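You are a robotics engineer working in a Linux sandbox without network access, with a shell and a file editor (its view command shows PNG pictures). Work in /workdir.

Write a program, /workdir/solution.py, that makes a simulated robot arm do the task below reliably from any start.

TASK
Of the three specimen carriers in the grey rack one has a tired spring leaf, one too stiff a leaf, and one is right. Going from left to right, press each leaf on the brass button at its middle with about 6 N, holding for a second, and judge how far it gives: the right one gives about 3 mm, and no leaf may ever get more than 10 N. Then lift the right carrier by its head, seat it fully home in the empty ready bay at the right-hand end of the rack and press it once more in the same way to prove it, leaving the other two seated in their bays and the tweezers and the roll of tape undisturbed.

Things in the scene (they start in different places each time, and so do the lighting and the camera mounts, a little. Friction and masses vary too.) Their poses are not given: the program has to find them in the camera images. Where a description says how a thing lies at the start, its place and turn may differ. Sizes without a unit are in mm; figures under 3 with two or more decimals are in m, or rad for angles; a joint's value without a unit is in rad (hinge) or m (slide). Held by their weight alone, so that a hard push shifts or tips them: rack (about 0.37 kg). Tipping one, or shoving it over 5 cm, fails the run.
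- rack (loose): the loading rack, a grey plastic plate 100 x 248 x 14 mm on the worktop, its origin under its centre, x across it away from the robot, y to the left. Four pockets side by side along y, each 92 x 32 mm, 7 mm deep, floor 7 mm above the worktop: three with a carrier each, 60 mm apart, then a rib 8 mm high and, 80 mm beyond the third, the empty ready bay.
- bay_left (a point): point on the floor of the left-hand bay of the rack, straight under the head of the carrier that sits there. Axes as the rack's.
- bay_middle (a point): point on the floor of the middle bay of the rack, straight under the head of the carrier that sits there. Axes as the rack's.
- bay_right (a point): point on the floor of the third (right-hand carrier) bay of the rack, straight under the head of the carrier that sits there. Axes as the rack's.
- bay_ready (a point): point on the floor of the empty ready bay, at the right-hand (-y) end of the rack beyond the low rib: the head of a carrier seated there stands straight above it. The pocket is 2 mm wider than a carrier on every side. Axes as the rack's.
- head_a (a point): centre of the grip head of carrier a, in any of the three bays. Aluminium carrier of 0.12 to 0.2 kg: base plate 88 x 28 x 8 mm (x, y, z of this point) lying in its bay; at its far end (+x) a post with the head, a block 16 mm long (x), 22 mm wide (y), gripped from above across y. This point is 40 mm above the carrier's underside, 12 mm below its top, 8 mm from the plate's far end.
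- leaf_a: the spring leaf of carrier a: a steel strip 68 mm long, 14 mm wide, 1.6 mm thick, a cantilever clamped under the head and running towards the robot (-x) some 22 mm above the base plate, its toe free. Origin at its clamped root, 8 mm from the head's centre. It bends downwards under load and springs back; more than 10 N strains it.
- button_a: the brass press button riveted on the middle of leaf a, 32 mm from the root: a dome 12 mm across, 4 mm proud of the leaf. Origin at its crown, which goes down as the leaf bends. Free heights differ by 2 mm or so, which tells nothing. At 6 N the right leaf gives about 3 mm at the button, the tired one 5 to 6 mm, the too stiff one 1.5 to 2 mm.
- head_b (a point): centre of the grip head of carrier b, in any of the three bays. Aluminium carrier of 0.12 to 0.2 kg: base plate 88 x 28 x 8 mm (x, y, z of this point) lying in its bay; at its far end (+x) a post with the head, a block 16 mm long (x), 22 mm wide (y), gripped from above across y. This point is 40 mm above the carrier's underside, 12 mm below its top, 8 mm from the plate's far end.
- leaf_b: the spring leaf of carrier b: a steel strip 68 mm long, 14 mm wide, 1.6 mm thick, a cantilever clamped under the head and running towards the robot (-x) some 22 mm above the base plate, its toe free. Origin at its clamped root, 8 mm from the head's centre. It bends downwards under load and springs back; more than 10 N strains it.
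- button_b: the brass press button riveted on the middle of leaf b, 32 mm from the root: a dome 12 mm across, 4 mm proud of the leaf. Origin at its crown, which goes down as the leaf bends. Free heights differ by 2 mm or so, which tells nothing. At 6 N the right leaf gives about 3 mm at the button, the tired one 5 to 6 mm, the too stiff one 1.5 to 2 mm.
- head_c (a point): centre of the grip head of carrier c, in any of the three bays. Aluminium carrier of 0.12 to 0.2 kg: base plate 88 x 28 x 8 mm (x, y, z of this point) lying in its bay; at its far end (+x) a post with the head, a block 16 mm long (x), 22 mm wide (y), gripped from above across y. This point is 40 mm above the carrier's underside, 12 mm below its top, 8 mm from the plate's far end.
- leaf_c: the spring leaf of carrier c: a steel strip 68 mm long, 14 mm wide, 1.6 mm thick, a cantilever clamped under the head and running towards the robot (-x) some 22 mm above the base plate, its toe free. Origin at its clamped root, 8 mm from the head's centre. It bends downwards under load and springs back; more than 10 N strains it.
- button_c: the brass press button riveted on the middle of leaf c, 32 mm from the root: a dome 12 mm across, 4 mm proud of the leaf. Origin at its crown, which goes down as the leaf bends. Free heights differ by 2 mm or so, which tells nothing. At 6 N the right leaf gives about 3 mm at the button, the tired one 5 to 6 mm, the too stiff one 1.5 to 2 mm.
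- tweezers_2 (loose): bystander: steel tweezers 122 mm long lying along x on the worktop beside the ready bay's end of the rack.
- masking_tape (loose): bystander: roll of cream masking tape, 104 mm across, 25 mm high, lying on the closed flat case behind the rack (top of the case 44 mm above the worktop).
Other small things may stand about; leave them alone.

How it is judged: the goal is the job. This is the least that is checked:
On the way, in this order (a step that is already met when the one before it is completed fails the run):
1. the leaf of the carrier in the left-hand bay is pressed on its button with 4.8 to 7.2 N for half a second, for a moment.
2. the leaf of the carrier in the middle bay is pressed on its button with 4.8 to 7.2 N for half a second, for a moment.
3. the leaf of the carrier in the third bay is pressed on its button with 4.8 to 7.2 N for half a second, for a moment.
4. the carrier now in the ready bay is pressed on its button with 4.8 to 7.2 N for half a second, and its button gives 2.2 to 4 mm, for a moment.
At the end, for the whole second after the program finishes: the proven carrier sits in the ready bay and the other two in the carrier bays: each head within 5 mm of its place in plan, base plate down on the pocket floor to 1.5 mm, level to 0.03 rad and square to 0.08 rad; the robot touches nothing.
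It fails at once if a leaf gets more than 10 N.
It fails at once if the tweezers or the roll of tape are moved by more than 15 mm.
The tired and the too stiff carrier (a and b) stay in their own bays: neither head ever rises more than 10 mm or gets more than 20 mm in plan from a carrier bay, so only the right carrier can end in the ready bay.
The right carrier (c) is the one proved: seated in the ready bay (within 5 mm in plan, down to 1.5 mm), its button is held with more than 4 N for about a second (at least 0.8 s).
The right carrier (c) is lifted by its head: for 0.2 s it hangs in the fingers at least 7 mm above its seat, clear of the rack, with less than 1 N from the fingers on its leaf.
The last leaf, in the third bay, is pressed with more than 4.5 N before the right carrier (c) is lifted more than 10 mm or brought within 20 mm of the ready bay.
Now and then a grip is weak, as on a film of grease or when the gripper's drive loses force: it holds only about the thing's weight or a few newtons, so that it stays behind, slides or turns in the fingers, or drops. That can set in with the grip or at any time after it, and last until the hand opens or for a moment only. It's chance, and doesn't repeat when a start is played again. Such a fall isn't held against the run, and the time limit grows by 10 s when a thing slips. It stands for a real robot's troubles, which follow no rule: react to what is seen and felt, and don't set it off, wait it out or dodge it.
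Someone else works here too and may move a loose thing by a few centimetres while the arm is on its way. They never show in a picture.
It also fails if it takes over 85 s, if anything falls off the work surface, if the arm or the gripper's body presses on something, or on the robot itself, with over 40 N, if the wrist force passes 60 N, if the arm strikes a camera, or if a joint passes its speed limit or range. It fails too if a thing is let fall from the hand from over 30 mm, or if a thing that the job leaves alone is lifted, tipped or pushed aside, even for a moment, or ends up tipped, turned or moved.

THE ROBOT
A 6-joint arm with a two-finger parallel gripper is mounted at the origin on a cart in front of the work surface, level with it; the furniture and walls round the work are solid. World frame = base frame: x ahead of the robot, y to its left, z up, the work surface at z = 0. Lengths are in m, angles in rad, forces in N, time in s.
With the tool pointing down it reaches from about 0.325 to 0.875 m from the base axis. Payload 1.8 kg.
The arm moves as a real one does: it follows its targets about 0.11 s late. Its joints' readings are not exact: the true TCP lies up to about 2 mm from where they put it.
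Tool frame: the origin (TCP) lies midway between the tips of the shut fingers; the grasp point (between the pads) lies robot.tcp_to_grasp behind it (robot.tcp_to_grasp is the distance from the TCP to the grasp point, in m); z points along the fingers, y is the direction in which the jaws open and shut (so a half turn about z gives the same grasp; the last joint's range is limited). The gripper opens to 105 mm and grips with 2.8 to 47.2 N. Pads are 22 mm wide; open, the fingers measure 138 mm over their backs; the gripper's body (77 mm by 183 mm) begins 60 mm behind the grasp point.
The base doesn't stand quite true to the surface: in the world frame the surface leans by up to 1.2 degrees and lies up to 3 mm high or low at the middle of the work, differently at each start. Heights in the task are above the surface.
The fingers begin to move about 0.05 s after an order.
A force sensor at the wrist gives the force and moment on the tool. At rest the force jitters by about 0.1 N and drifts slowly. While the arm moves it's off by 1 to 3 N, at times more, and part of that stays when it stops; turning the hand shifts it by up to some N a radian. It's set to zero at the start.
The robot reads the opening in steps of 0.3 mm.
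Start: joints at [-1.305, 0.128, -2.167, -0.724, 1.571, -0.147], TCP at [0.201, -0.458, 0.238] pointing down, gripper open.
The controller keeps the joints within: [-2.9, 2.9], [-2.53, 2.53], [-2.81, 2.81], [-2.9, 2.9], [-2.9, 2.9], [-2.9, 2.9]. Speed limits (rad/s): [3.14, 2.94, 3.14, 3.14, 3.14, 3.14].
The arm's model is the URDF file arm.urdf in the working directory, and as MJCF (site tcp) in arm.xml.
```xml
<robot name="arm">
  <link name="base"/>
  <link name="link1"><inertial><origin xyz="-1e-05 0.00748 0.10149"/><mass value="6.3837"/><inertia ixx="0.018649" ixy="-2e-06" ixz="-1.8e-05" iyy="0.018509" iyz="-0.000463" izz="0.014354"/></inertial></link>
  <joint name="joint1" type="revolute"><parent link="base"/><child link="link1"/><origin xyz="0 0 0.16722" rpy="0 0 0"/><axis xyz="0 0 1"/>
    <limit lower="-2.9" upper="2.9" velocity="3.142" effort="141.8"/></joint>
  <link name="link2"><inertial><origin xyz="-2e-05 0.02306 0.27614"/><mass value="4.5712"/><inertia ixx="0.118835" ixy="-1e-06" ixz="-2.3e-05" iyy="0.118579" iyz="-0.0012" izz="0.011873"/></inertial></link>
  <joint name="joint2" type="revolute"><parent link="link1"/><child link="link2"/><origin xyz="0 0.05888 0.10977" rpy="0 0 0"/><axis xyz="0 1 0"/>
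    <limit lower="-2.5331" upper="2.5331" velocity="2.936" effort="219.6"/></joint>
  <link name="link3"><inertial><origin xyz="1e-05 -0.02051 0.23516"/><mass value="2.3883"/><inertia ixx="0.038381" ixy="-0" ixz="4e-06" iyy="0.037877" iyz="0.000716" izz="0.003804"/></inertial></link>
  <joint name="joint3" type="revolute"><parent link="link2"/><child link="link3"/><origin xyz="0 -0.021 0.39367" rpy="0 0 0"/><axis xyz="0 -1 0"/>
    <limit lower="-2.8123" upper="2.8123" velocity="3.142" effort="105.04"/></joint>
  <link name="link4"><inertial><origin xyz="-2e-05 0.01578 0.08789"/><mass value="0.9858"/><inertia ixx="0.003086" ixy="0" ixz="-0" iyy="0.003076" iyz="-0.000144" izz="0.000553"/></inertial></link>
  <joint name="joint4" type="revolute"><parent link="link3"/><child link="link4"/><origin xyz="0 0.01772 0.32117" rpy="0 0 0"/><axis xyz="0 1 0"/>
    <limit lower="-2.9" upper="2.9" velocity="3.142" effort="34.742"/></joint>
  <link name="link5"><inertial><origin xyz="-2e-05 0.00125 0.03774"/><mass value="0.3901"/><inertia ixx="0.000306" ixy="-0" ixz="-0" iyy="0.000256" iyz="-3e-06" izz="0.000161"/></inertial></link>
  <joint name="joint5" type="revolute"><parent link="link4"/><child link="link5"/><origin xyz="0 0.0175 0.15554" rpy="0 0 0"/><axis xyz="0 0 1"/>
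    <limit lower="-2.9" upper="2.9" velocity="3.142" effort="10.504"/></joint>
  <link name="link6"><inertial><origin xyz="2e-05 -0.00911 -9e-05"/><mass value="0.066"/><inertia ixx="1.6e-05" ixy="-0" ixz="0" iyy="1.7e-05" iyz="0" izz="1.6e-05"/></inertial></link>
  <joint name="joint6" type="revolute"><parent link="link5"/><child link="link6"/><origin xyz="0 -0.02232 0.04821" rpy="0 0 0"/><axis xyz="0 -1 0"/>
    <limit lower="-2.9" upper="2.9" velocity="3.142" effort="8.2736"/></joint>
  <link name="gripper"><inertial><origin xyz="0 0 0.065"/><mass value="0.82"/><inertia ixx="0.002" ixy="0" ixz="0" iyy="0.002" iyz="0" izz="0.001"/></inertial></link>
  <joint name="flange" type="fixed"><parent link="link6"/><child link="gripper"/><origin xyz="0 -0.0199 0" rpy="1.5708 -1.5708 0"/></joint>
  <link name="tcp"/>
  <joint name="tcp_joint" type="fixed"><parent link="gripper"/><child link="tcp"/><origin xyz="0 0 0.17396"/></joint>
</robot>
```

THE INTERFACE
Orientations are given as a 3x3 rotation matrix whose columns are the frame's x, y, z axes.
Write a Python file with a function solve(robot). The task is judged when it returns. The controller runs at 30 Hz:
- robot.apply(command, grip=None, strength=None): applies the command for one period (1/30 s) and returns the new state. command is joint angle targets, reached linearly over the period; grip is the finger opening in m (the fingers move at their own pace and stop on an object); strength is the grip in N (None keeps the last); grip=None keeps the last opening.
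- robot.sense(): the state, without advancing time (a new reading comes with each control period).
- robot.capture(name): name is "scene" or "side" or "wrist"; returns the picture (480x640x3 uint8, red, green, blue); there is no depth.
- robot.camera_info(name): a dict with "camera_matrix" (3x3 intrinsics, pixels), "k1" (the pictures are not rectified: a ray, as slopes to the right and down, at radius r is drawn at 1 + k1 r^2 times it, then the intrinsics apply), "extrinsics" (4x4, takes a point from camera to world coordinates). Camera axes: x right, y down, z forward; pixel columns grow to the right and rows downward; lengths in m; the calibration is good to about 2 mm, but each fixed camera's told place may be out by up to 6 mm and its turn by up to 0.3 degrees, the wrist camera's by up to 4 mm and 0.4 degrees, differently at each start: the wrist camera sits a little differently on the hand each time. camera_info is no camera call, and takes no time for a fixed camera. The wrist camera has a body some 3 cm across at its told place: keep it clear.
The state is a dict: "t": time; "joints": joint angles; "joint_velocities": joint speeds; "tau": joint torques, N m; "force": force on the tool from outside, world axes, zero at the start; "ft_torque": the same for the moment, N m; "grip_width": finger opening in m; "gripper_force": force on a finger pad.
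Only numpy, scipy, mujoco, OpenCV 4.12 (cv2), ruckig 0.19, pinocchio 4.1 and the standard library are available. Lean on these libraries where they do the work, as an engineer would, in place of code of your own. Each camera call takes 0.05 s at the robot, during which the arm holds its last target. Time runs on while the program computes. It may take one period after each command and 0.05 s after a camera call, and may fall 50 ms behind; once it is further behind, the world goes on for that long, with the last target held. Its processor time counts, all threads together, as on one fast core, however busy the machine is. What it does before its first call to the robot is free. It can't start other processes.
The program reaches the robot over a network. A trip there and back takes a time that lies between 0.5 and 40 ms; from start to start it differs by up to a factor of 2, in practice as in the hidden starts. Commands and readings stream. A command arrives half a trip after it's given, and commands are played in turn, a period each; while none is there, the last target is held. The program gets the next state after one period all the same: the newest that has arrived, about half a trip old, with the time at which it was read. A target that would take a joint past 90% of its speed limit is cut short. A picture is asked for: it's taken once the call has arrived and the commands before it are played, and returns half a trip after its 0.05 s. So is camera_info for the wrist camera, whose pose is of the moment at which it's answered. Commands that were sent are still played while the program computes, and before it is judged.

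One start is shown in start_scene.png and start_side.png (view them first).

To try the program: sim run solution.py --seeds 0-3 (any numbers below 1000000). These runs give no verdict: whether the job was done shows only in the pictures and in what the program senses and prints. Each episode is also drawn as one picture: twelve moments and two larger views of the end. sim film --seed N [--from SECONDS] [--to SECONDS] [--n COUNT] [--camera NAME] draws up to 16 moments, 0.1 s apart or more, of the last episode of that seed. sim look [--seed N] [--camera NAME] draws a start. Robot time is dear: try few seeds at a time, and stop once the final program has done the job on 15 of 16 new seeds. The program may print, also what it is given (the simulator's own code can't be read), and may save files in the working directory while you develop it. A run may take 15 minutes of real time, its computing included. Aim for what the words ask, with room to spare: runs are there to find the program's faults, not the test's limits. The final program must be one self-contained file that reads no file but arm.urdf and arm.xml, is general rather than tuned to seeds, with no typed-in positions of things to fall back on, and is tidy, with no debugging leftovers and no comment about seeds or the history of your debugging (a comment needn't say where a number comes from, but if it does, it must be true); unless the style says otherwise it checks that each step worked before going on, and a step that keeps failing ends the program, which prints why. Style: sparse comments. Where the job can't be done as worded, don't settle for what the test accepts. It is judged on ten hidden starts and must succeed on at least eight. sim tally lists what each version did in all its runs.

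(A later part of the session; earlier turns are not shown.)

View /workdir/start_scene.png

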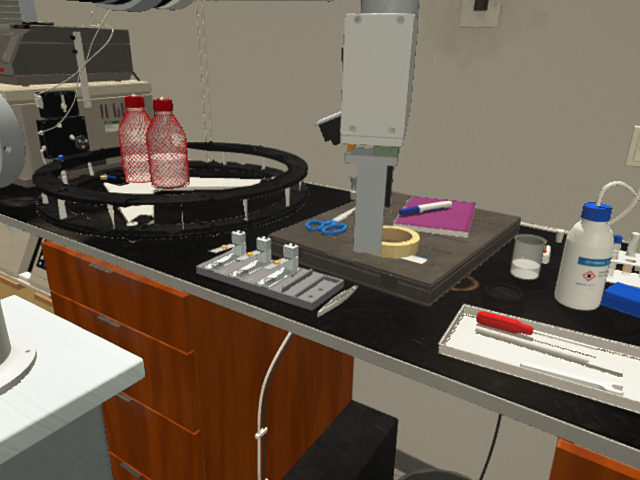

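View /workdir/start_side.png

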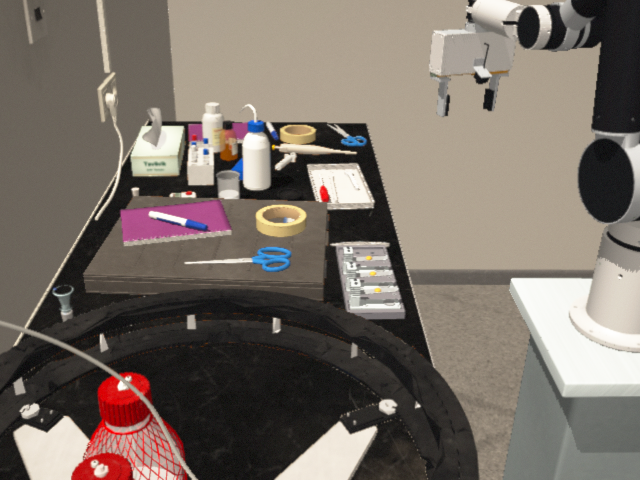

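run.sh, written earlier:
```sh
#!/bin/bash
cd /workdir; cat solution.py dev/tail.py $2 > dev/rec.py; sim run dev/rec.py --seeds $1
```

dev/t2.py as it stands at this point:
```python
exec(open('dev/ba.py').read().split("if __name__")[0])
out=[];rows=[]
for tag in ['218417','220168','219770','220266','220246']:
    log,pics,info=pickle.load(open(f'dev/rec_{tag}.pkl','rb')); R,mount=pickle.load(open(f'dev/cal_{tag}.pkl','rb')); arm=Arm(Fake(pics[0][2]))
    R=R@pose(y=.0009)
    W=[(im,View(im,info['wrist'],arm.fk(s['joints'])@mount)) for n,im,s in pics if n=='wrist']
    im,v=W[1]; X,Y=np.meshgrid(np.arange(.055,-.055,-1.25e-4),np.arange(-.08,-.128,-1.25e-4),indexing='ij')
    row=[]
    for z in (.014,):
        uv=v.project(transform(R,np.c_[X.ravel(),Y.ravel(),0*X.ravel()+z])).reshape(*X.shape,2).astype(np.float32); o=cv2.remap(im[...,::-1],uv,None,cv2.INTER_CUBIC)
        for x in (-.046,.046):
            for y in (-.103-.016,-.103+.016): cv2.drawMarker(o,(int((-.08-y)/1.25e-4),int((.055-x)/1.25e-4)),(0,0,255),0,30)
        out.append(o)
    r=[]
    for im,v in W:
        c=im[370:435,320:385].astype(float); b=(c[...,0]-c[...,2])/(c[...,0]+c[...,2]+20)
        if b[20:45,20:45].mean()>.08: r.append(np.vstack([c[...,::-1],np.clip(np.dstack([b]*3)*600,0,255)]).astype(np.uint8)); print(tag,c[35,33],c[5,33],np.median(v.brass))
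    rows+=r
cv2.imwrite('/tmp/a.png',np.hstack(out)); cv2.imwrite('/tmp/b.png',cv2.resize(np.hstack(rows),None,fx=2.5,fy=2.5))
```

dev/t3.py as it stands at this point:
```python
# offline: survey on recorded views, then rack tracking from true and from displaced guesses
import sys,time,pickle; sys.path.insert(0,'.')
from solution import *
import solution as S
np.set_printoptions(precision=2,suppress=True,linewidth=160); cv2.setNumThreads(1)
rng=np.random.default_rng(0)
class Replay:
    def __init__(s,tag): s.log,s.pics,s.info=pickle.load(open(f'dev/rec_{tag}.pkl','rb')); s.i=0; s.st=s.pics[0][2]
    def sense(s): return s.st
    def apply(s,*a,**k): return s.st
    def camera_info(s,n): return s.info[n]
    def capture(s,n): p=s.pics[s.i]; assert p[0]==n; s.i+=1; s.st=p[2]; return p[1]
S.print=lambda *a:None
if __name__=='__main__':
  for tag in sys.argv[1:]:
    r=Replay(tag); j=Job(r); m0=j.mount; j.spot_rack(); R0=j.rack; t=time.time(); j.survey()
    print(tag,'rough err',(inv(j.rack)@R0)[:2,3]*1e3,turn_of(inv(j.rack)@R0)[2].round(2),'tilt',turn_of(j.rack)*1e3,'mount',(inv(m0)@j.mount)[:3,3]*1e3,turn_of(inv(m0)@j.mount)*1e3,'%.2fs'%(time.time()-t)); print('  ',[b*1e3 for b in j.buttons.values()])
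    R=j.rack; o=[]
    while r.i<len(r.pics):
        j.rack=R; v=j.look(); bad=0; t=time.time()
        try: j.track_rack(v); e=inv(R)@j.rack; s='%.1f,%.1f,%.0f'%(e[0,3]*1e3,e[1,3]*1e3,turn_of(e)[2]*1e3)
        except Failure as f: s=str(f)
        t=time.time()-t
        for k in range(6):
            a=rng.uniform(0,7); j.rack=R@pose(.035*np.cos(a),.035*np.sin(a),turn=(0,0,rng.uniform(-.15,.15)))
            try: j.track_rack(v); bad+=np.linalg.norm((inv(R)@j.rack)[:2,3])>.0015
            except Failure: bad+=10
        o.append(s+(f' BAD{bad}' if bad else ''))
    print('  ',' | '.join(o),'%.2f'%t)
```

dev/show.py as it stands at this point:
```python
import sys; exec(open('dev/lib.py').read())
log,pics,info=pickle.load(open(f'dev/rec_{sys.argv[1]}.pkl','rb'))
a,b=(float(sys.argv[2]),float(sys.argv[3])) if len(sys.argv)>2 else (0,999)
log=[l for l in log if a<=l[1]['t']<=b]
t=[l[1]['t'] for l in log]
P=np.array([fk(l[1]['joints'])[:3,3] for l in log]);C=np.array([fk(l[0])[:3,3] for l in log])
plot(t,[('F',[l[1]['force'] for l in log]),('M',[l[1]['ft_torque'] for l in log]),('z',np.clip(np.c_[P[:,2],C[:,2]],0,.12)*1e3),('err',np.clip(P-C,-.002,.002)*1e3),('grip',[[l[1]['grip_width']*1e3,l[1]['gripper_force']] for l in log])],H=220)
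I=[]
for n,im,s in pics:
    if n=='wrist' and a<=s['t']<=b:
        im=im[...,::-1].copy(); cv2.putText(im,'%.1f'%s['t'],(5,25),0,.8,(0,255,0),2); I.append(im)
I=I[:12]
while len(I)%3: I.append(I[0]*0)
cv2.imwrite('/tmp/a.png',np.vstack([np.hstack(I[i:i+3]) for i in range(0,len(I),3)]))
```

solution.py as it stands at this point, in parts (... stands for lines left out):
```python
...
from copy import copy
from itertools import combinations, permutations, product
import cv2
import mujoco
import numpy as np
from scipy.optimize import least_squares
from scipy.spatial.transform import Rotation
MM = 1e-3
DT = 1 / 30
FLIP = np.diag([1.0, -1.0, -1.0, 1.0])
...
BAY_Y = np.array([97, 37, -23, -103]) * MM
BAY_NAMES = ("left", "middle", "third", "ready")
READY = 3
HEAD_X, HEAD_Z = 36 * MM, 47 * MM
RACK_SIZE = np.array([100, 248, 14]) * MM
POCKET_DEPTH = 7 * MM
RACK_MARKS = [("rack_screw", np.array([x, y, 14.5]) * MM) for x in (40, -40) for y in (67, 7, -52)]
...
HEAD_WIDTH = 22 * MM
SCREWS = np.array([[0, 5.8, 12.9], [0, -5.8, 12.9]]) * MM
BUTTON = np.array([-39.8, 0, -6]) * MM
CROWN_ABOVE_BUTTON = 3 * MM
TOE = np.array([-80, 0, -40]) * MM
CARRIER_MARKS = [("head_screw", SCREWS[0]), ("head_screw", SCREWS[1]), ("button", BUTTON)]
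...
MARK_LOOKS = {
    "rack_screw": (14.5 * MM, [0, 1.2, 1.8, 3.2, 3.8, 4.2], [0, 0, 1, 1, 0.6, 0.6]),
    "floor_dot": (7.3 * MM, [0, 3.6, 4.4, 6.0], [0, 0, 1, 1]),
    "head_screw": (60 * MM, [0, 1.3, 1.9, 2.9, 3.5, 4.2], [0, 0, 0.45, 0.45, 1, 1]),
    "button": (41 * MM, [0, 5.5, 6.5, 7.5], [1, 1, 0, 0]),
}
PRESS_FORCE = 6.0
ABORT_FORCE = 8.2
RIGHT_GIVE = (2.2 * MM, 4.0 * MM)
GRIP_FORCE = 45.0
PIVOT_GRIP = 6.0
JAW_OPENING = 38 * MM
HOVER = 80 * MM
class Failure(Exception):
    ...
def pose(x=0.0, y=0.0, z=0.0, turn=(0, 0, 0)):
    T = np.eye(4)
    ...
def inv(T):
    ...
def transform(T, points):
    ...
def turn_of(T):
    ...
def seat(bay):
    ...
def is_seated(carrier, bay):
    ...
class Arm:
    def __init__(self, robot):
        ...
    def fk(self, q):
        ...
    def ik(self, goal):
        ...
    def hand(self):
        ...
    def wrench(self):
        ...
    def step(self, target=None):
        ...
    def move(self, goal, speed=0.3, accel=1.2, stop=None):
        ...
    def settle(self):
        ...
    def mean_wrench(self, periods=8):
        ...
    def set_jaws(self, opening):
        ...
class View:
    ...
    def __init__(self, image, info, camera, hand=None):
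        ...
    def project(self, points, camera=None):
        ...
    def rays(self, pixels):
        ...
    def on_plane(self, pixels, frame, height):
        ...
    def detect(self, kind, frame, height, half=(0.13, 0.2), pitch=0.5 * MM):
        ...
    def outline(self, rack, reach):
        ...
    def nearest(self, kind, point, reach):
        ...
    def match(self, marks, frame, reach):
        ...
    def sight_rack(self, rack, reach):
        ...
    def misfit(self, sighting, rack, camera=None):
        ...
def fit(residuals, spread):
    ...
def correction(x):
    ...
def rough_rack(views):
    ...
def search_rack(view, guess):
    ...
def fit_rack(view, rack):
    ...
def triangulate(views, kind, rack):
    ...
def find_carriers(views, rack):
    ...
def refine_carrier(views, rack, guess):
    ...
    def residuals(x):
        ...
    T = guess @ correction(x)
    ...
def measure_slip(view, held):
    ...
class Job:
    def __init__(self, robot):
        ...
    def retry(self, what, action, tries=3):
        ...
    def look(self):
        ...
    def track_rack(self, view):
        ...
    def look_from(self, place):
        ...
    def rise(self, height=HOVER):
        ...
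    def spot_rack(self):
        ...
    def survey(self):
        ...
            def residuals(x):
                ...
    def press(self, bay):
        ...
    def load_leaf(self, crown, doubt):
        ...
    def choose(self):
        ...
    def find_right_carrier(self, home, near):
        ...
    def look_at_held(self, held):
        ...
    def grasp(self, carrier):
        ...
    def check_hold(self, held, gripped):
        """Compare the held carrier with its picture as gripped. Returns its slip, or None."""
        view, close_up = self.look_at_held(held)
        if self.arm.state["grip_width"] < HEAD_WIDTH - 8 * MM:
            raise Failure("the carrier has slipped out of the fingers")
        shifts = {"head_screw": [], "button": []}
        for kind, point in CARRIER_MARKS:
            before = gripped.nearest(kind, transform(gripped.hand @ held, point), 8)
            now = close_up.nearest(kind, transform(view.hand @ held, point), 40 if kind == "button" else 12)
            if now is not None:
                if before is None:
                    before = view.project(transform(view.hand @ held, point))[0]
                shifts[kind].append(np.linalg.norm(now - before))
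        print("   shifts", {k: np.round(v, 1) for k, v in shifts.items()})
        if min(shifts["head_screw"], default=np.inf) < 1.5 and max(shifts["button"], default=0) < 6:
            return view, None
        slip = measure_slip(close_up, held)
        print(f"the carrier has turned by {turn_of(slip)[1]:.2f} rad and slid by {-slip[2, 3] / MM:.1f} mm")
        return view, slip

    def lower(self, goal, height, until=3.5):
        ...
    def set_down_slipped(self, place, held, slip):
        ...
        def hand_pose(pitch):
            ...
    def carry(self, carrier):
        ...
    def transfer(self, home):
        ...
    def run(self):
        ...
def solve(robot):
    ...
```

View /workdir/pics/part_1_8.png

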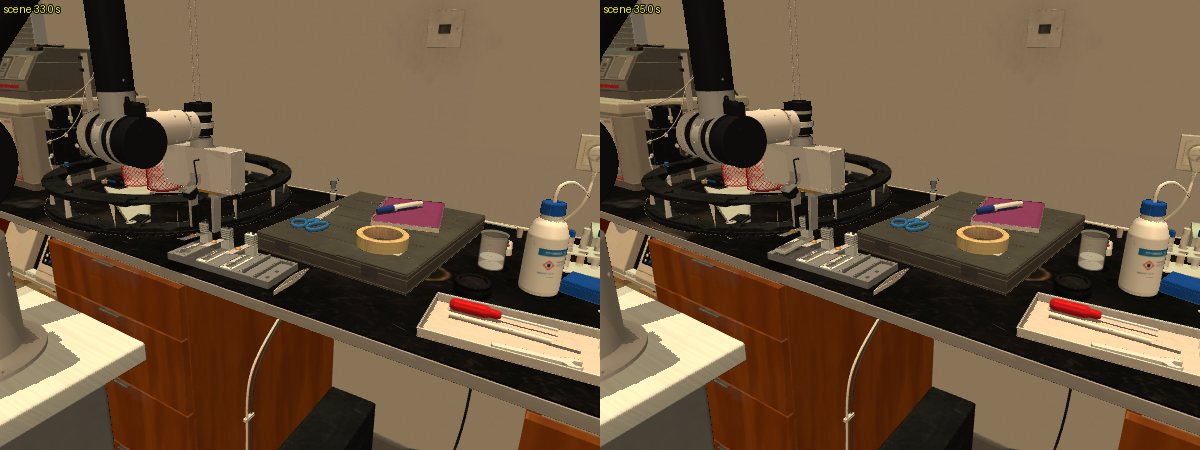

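```bash
cd /workdir; python3 - <<'E'
s=open('solution.py').read()
a=s.index('        shifts = {"head_screw"'); b=s.index('        slip = measure_slip(close_up')
s=s[:a]+'''        unmoved = []
        for kind, point in CARRIER_MARKS:
            before = gripped.nearest(kind, transform(gripped.hand @ held, point), 8)
            now = close_up.nearest(kind, transform(view.hand @ held, point), 40 if kind == "button" else 12)
            if now is not None and before is not None:
                unmoved.append(np.linalg.norm(now - before) < (3.0 if kind == "button" else 1.2))
            elif now is not None:
                unmoved.append(np.linalg.norm(now - view.project(transform(view.hand @ held, point))) < 6)
        if unmoved and all(unmoved):
            return view, None
'''+s[b:]
open('solution.py','w').write(s)
import pickle
print({round(pickle.load(open(f'dev/rec_{t}.pkl','rb'))[2]['wrist']['k1'],6):h for t,h in [(218417,1),(223067,0),(223028,0),(220266,1),(220246,2),(223965,0),(224004,0),(224167,0),(223942,2)]},file=open('dev/homes.txt','w'))
E
cat > dev/mk.sh <<'E'
#!/bin/bash
# mk.sh "dict of k1-order -> (t0,dur,mode)" seeds
cd /workdir
cat > dev/hook.py <<F
HOMES=$(cat dev/homes.txt)
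PLAN=dict(zip(HOMES,[$1.get(i) for i in range(1,10)]))
def _choose(self):
    h=HOMES[round(self.lens['k1'],6)]; self.press(h); return h
Job.choose=_choose
_press=Job.press
Job.press=lambda s,b: .003 if b==3 else _press(s,b)
def HOOK(s,grip,strength):
    if not s.log: return grip,strength
    t0,dur,mode=PLAN[round(s.info['wrist']['k1'],6)]
    if not hasattr(s,'tg') and s.log[-1][1]['gripper_force']>30 and s.log[-1][1]['grip_width']>.015: s.tg=s.t; print('   INJECT',t0,dur,mode)
    if hasattr(s,'tg') and not hasattr(s,'over'):
        if grip>.03: s.over=1
        elif t0<=s.t-s.tg<t0+dur: return (grip,2.8) if mode=='weak' else (0.0225,2.8)
    return grip,strength
F
dev/run.sh $2 dev/hook.py | grep -v -e drawn -e BA -e contact -e first -e gives -e printed
E
chmod +x dev/mk.sh; dev/mk.sh "{1:(1.7,9,'weak'),2:(2.3,9,'weak'),3:(1.7,9,'open'),4:(2.45,9,'open'),5:(2.1,9,'open'),6:(3.4,9,'open')}" 1-6
```

```text
seed 1: ran (31.36 s, 1.01 s of it while the program computed)
  peaks (forces smoothed over 0.04 s; joint_speed as a share of its limit): {'wrist_N': 6.16, 'joint_speed': 0.64}
    [14.8] the right carrier is in the third bay
    [16.7]    carrier [ 34.1 -22.   46. ] [-0.02   0.002 -0.012]
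    [19.6]    INJECT 1.7 9 weak
    [22.3] the carrier has turned by -0.04 rad and slid by 0.3 mm
    [22.3] keeping the rack's last place: the rack's outline does not fit the picture
    [25.6]    left -3.5 push 1.1
    [29.7]    carrier [  36.2 -103.7   46.4] [ 0.001  0.004 -0.012]
    [29.7] done: the right carrier is seated in the ready bay and proven
    rec 225332
seed 2: ran (27.55 s, 0.6 s of it while the program computed)
  peaks (forces smoothed over 0.04 s; joint_speed as a share of its limit): {'wrist_N': 5.89, 'joint_speed': 0.63}
    [13.1] the right carrier is in the third bay
    [15.0]    carrier [ 34.5 -21.8  46. ] [ 0.01   0.002 -0.002]
    [17.7]    INJECT 1.7 9 weak
    [22.8]    left 0.1 push 6.8
    [25.9]    carrier [  36.6 -104.5   46.2] [ 0.012  0.005 -0.017]
    [25.9] done: the right carrier is seated in the ready bay and proven
    rec 225311
seed 3: ran (39.88 s, 1.19 s of it while the program computed)
  peaks (forces smoothed over 0.04 s; joint_speed as a share of its limit): {'wrist_N': 6.12, 'joint_speed': 0.63}
    [14.6] the right carrier is in the third bay
    [16.4]    carrier [ 35.8 -22.1  46.1] [-0.025  0.001 -0.009]
    [19.1]    INJECT 1.7 9 weak
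    [20.2] the carrier has turned by -0.05 rad and slid by 0.9 mm
    [23.1]    left -2.7 push 4.3
    [24.1] moving the carrier: the grip is too weak
    [27.2]    carrier [ 36.1 -23.   46.9] [-0.015  0.002 -0.016]
    [35.0]    left 0.1 push 7.5
    [38.2]    carrier [  36.4 -104.5   46.3] [-0.01   0.002 -0.003]
    [38.2] done: the right carrier is seated in the ready bay and proven
    rec 225446
seed 4: ran (30.07 s, 1.06 s of it while the program computed)
  peaks (forces smoothed over 0.04 s; joint_speed as a share of its limit): {'wrist_N': 6.12, 'joint_speed': 0.64}
    [13.6] the right carrier is in the third bay
    [15.6]    carrier [ 34.9 -22.2  46.3] [-0.008  0.002 -0.007]
    [18.4]    INJECT 1.7 9 weak
    [20.9] the carrier has turned by -0.07 rad and slid by 0.7 mm
    [24.2]    left -3.2 push 1.2
    [28.4]    carrier [  37.  -104.3   46.9] [ 0.004  0.    -0.006]
    [28.4] done: the right carrier is seated in the ready bay and proven
    rec 225343
seed 5: ran (30.88 s, 0.99 s of it while the program computed)
  peaks (forces smoothed over 0.04 s; joint_speed as a share of its limit): {'wrist_N': 6.46, 'joint_speed': 0.65}
    [14.3] the right carrier is in the third bay
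    [16.3]    carrier [ 34.3 -21.4  46.1] [-0.008  0.007 -0.005]
    [19.2]    INJECT 1.7 9 weak
    [21.8] the carrier has turned by -0.07 rad and slid by 0.8 mm
    [25.1]    left -3.4 push 1.5
    [29.3]    carrier [  36.4 -104.3   46.1] [-0.012  0.004 -0.014]
    [29.3] done: the right carrier is seated in the ready bay and proven
    rec 225741
seed 6: ran (28.87 s, 0.95 s of it while the program computed)
  peaks (forces smoothed over 0.04 s; joint_speed as a share of its limit): {'wrist_N': 5.96, 'joint_speed': 0.63}
    [14.8] the right carrier is in the third bay
    [16.5]    carrier [ 33.7 -21.3  46.2] [-0.     0.003 -0.005]
    [19.2]    INJECT 1.7 9 weak
    [24.1]    left -0.0 push 6.4
    [27.2]    carrier [  36.2 -103.6   46.2] [ 0.006  0.    -0.014]
    [27.2] done: the right carrier is seated in the ready bay and proven
    rec 225725
6 run
```

```bash
cd /workdir; python3 - <<'E'
import pickle
print({round(float(pickle.load(open(f'dev/rec_{t}.pkl','rb'))[2]['side']['extrinsics'][0][3]),6):h for t,h in [(218417,1),(223067,0),(223028,0),(220266,1),(220246,2),(223965,0),(224004,0),(224167,0),(223942,2)]},file=open('dev/homes.txt','w'))
E
cat dev/homes.txt
sed -i "s/round(self.lens\['k1'\],6)/round(float(self.robot.info['side']['extrinsics'][0][3]),6)/; s/round(s.info\['wrist'\]\['k1'\],6)/round(float(s.info['side']['extrinsics'][0][3]),6)/" dev/mk.sh
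dev/mk.sh "{2:(2.4,9,'open'),3:(1.75,9,'open'),4:(2.45,9,'open'),5:(2.05,9,'open'),6:(3.3,9,'open'),7:(2.1,0.04,'open')}" 2-7
```

```text
{0.571945: 1, 0.562828: 0, 0.528363: 0, 0.557583: 1, 0.571463: 2, 0.555663: 0, 0.538008: 0, 0.576032: 0, 0.570656: 2}
seed 2: ran (28.62 s, 1.07 s of it while the program computed)
  peaks (forces smoothed over 0.04 s; joint_speed as a share of its limit): {'wrist_N': 5.89, 'joint_speed': 0.63}
    [13.0] the right carrier is in the left bay
    [15.0]    carrier [34.4 97.8 46.3] [ 0.007  0.002 -0.001]
    [17.9]    INJECT 2.4 9 open
    [21.1] moving the carrier: the carrier is not seen between the fingers
    [26.9] stopped: the right carrier is not seen standing anywhere on the rack
    rec 226391
seed 3: ran (43.61 s, 1.25 s of it while the program computed)
  peaks (forces smoothed over 0.04 s; joint_speed as a share of its limit): {'wrist_N': 8.35, 'joint_speed': 0.63}
    [13.8] the right carrier is in the left bay
    [15.8]    carrier [34.6 97.7 46.3] [-0.005  0.005 -0.005]
    [18.7]    INJECT 1.75 9 open
    [20.0] the carrier has turned by 0.01 rad and slid by 14.2 mm
    [21.9]    left -3.2 push 0.4
    [22.9] moving the carrier: the grip is too weak
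    [25.8]    carrier [35.  97.9 46.7] [ 0.018  0.001 -0.006]
    [33.9]    left 5.5 push 7.7
    [33.9] the carrier bears before it is home
    [34.9] the carrier has turned by -0.06 rad and slid by 1.6 mm
    [37.6]    left -0.6 push 4.6
    [42.0]    carrier [  36.5 -104.7   46.3] [-0.002  0.005 -0.009]
    [42.0] done: the right carrier is seated in the ready bay and proven
    rec 226661
seed 4: ran (36.83 s, 1.44 s of it while the program computed)
  peaks (forces smoothed over 0.04 s; joint_speed as a share of its limit): {'wrist_N': 6.19, 'joint_speed': 0.64}
    [13.4] the right carrier is in the middle bay
    [15.5]    carrier [35.5 37.4 46.2] [-0.008  0.007 -0.006]
    [18.5]    INJECT 2.45 9 open
    [21.5] moving the carrier: the carrier is not seen between the fingers
    [24.3]    carrier [ 42.9 -94.3  53.8] [-0.014 -0.002  0.174]
    [32.0]    left -0.2 push 7.7
    [35.1]    carrier [  35.7 -103.6   46.5] [ 0.002  0.003 -0.005]
    [35.1] done: the right carrier is seated in the ready bay and proven
    rec 226534
seed 5: ran (31.5 s, 1.26 s of it while the program computed)
  peaks (forces smoothed over 0.04 s; joint_speed as a share of its limit): {'wrist_N': 7.86, 'joint_speed': 0.65}
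    [14.2] the right carrier is in the third bay
    [16.2]    carrier [ 34.3 -21.3  46.1] [-0.006  0.009 -0.004]
    [19.2]    INJECT 2.05 9 open
    [21.7] the carrier has turned by 0.12 rad and slid by 19.9 mm
    [22.9]    left 2.2 push 5.6
    [29.8] stopped: the right carrier is not seen standing anywhere on the rack
    rec 226435
seed 6: ran (34.66 s, 1.38 s of it while the program computed)
  peaks (forces smoothed over 0.04 s; joint_speed as a share of its limit): {'wrist_N': 58.98, 'joint_speed': 0.63}
    [15.1] the right carrier is in the left bay
    [17.1]    carrier [35.  97.9 47. ] [ 0.001 -0.002 -0.003]
    [19.9]    INJECT 3.3 9 open
    [26.4]    left -0.7 push 7.1
    [28.5] the rack has moved by 27 mm
    [33.0] stopped: the right carrier is not seen standing anywhere on the rack
    rec 226878
seed 7: ran (31.25 s, 1.12 s of it while the program computed)
  peaks (forces smoothed over 0.04 s; joint_speed as a share of its limit): {'wrist_N': 6.13, 'joint_speed': 0.64}
    [14.8] the right carrier is in the left bay
    [16.8]    carrier [33.7 98.  46.5] [-0.013  0.001 -0.005]
    [19.4]    INJECT 2.1 0.04 open
    [22.7] the carrier has turned by -0.03 rad and slid by 2.9 mm
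    [25.5]    left 0.1 push 4.9
    [29.6]    carrier [  35.5 -104.    46.2] [-0.012  0.007 -0.016]
    [29.6] done: the right carrier is seated in the ready bay and proven
    rec 226921
6 run
```

```bash
cd /workdir; python3 - <<'E'
import pickle,cv2,numpy as np
rows=[]
for tag,t0 in [(226391,20),(226435,21),(226878,22),(226534,20)]:
    log,pics,info=pickle.load(open(f'dev/rec_{tag}.pkl','rb')); I=[]
    for n,im,s in pics:
        if s['t']>t0:
            im=im[...,::-1].copy(); cv2.putText(im,'%d %.1f'%(tag,s['t']),(5,25),0,.8,(0,255,0),2); I.append(im)
    rows.append(np.hstack(I[:3]))
cv2.imwrite('/tmp/b.png',np.vstack(rows))
E
python3 dev/show.py 226878 19 30;  sim film --seed 2 --from 20 --to 21.2 --n 12 --camera side
```

View /tmp/b.png

View /tmp/p.png

```text
picture: /workdir/pics/part_2_2.png
```

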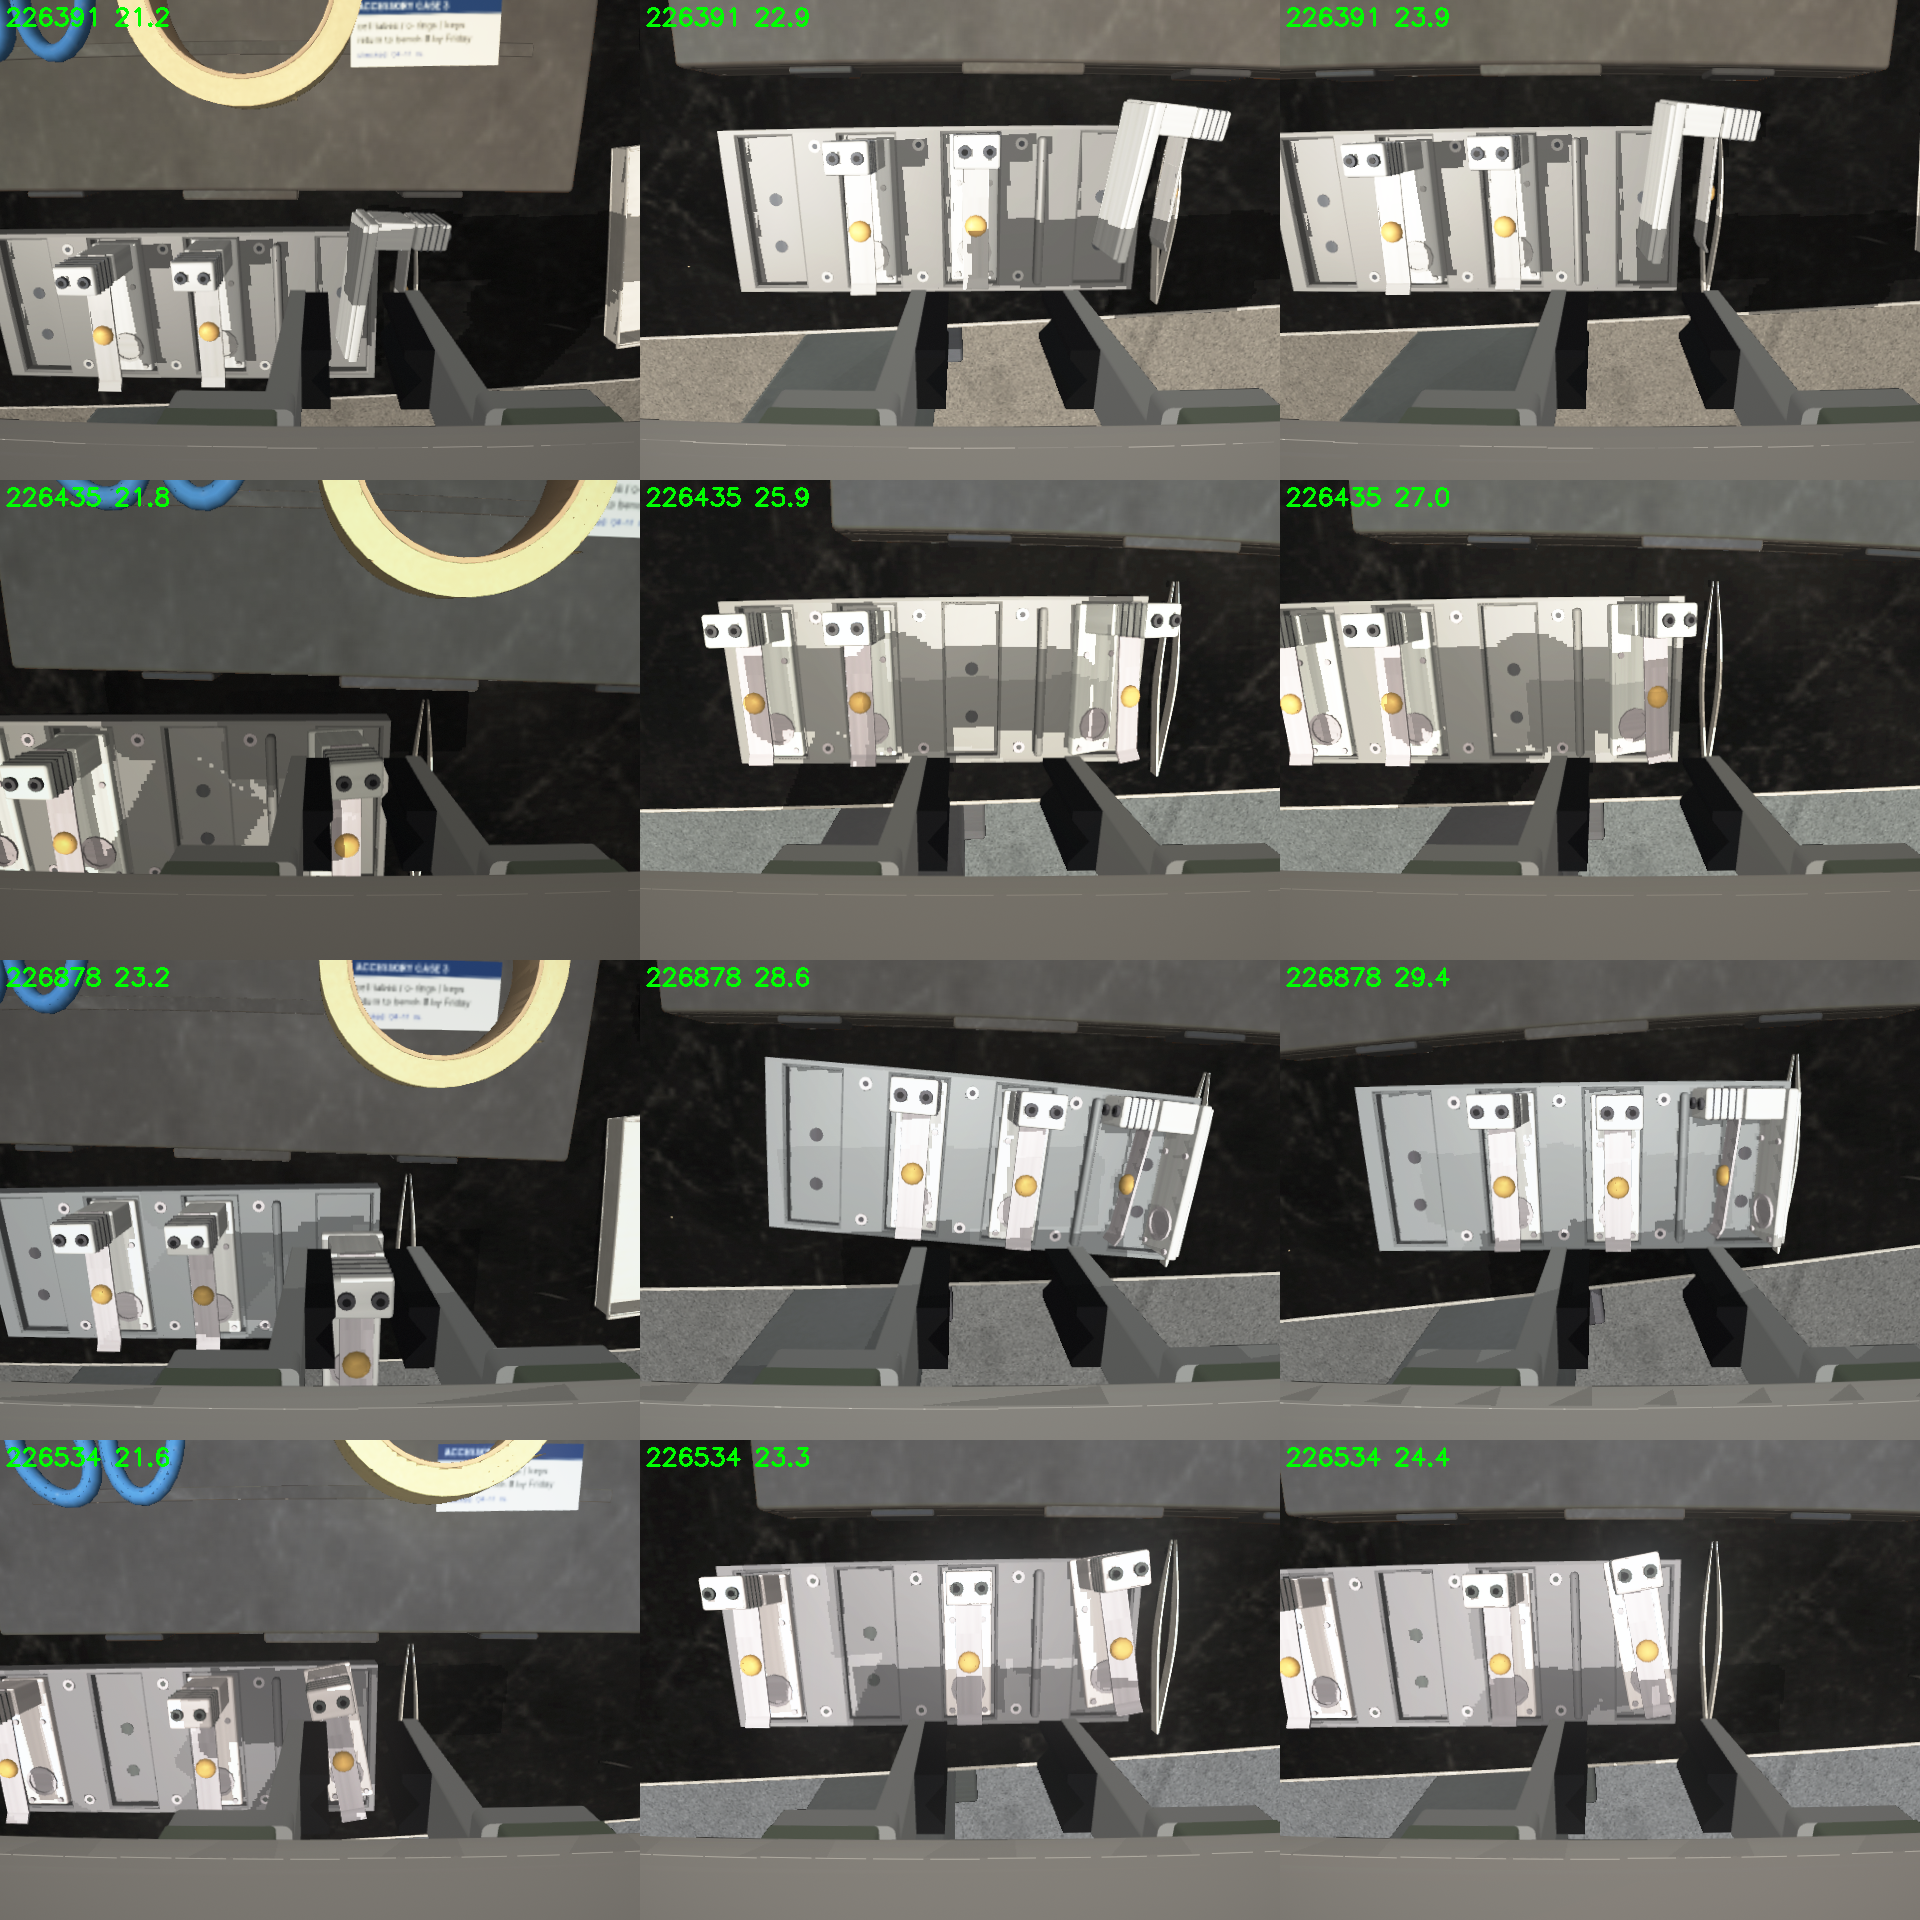

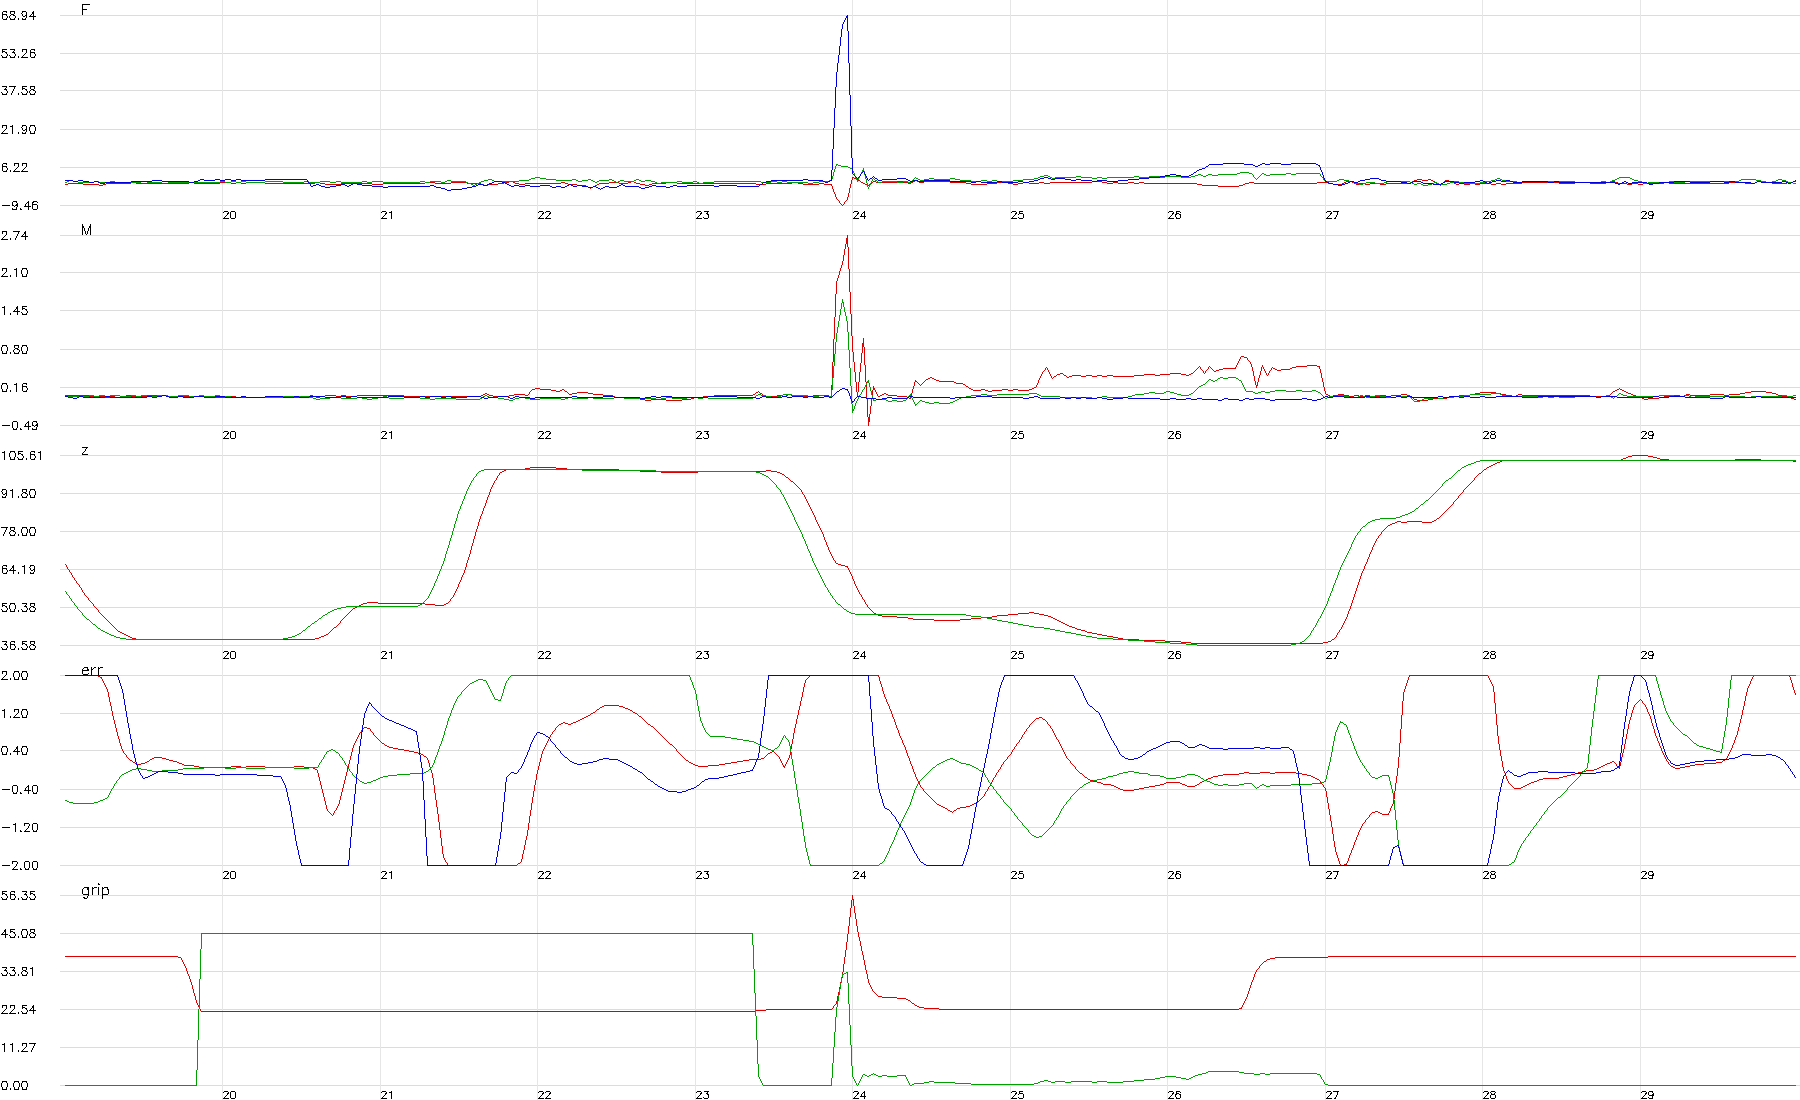

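```bash
cd /workdir; cat > dev/t5.py <<'E'
exec(open('dev/t3.py').read().split("if __name__")[0])
def views(tag):
    r=Replay(tag); j=Job(r); j.spot_rack(); j.survey(); V=[]
    while r.i<len(r.pics): v=j.look(); v.t=r.st['t']; v.im=r.pics[r.i-1][1]; V.append(v)
    return j,V
j,V=views(226435); I=[]
for v in V[-4:]:
    im=v.im[...,::-1].copy()
    for k in ('head_screw','button'):
        for c in v.marks[k]: cv2.circle(im,tuple(np.round(c).astype(int)),9,(0,0,255),1)
    I.append(im)
print([p*1e3 for p in triangulate(V[-4:],'head_screw',j.rack) if p[1]<-.08]); print([p*1e3 for p in triangulate(V[-4:],'button',j.rack) if p[1]<-.08])
j,V=views(225332)
for v in V:
    R=search_rack(v,j.rack); s=v.sight_rack(j.rack,3); e=v.misfit(s,j.rack); print(v.t,(inv(j.rack)@R)[:2,3]*1e3,len(e),(abs(e)<1).sum())
    if 22<v.t<23:
        im=v.im[...,::-1].copy(); print(e)
        for c in s[1]: cv2.circle(im,tuple(np.round(c).astype(int)),2,(0,0,255),-1)
        I+=[im,v.im[...,::-1]]
cv2.imwrite('/tmp/a.png',np.vstack([np.hstack(I[:3]),np.hstack(I[3:6])]))
E
python3 dev/t5.py
```

View /tmp/a.png

```text
[array([  37.2 , -107.  ,   62.34]), array([  37.13, -106.95,   62.45]), array([  37.25, -107.03,   62.28]), array([  36.68, -117.12,   41.11]), array([  37.23, -106.99,   62.38]), array([  37.36, -107.02,   62.21]), array([  35.95, -115.93,    8.62]), array([  37.28, -107.03,   62.33]), array([  36.93, -117.38,   48.22])]
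[array([  -2.31, -105.19,   44.91]), array([  -2.58, -105.49,   44.23]), array([  -2.39, -105.44,   44.31]), array([  -2.41, -105.24,   44.6 ]), array([  -2.46, -105.38,   43.59]), array([  -2.44, -105.44,   44.29])]
8.375 [ 0.18 -0.17] 88 88
15.6917 [-0.23 -0.02] 91 89
16.8 [-0. -0.] 91 90
17.9583 [0.1  0.33] 72 72
19.9333 [-0.57  0.94] 48 44
20.7917 [-0. -0.] 52 46
22.3333 [-2.97  3.06] 54 51
[-0.56 -0.44 -0.23 -0.1   0.05  0.06 -1.14  0.4   0.43  0.38  0.32  0.95  0.72  0.79  0.68  0.46  0.51  0.3   0.44  0.48  0.27  0.18  0.19 -0.05  0.14 -0.05
  0.02 -0.14 -0.3  -0.2  -0.12 -0.34 -0.28 -0.39 -0.57 -0.56 -0.73  0.55  0.44  0.52  0.35 -0.73 -1.3  -1.85 -0.11  0.4   0.26  0.3  -0.16  0.15  0.38  0.35
 -0.01  0.15]
28.7083 [-0.34 -0.29] 90 77
29.7917 [-0.04 -0.33] 82 73
```

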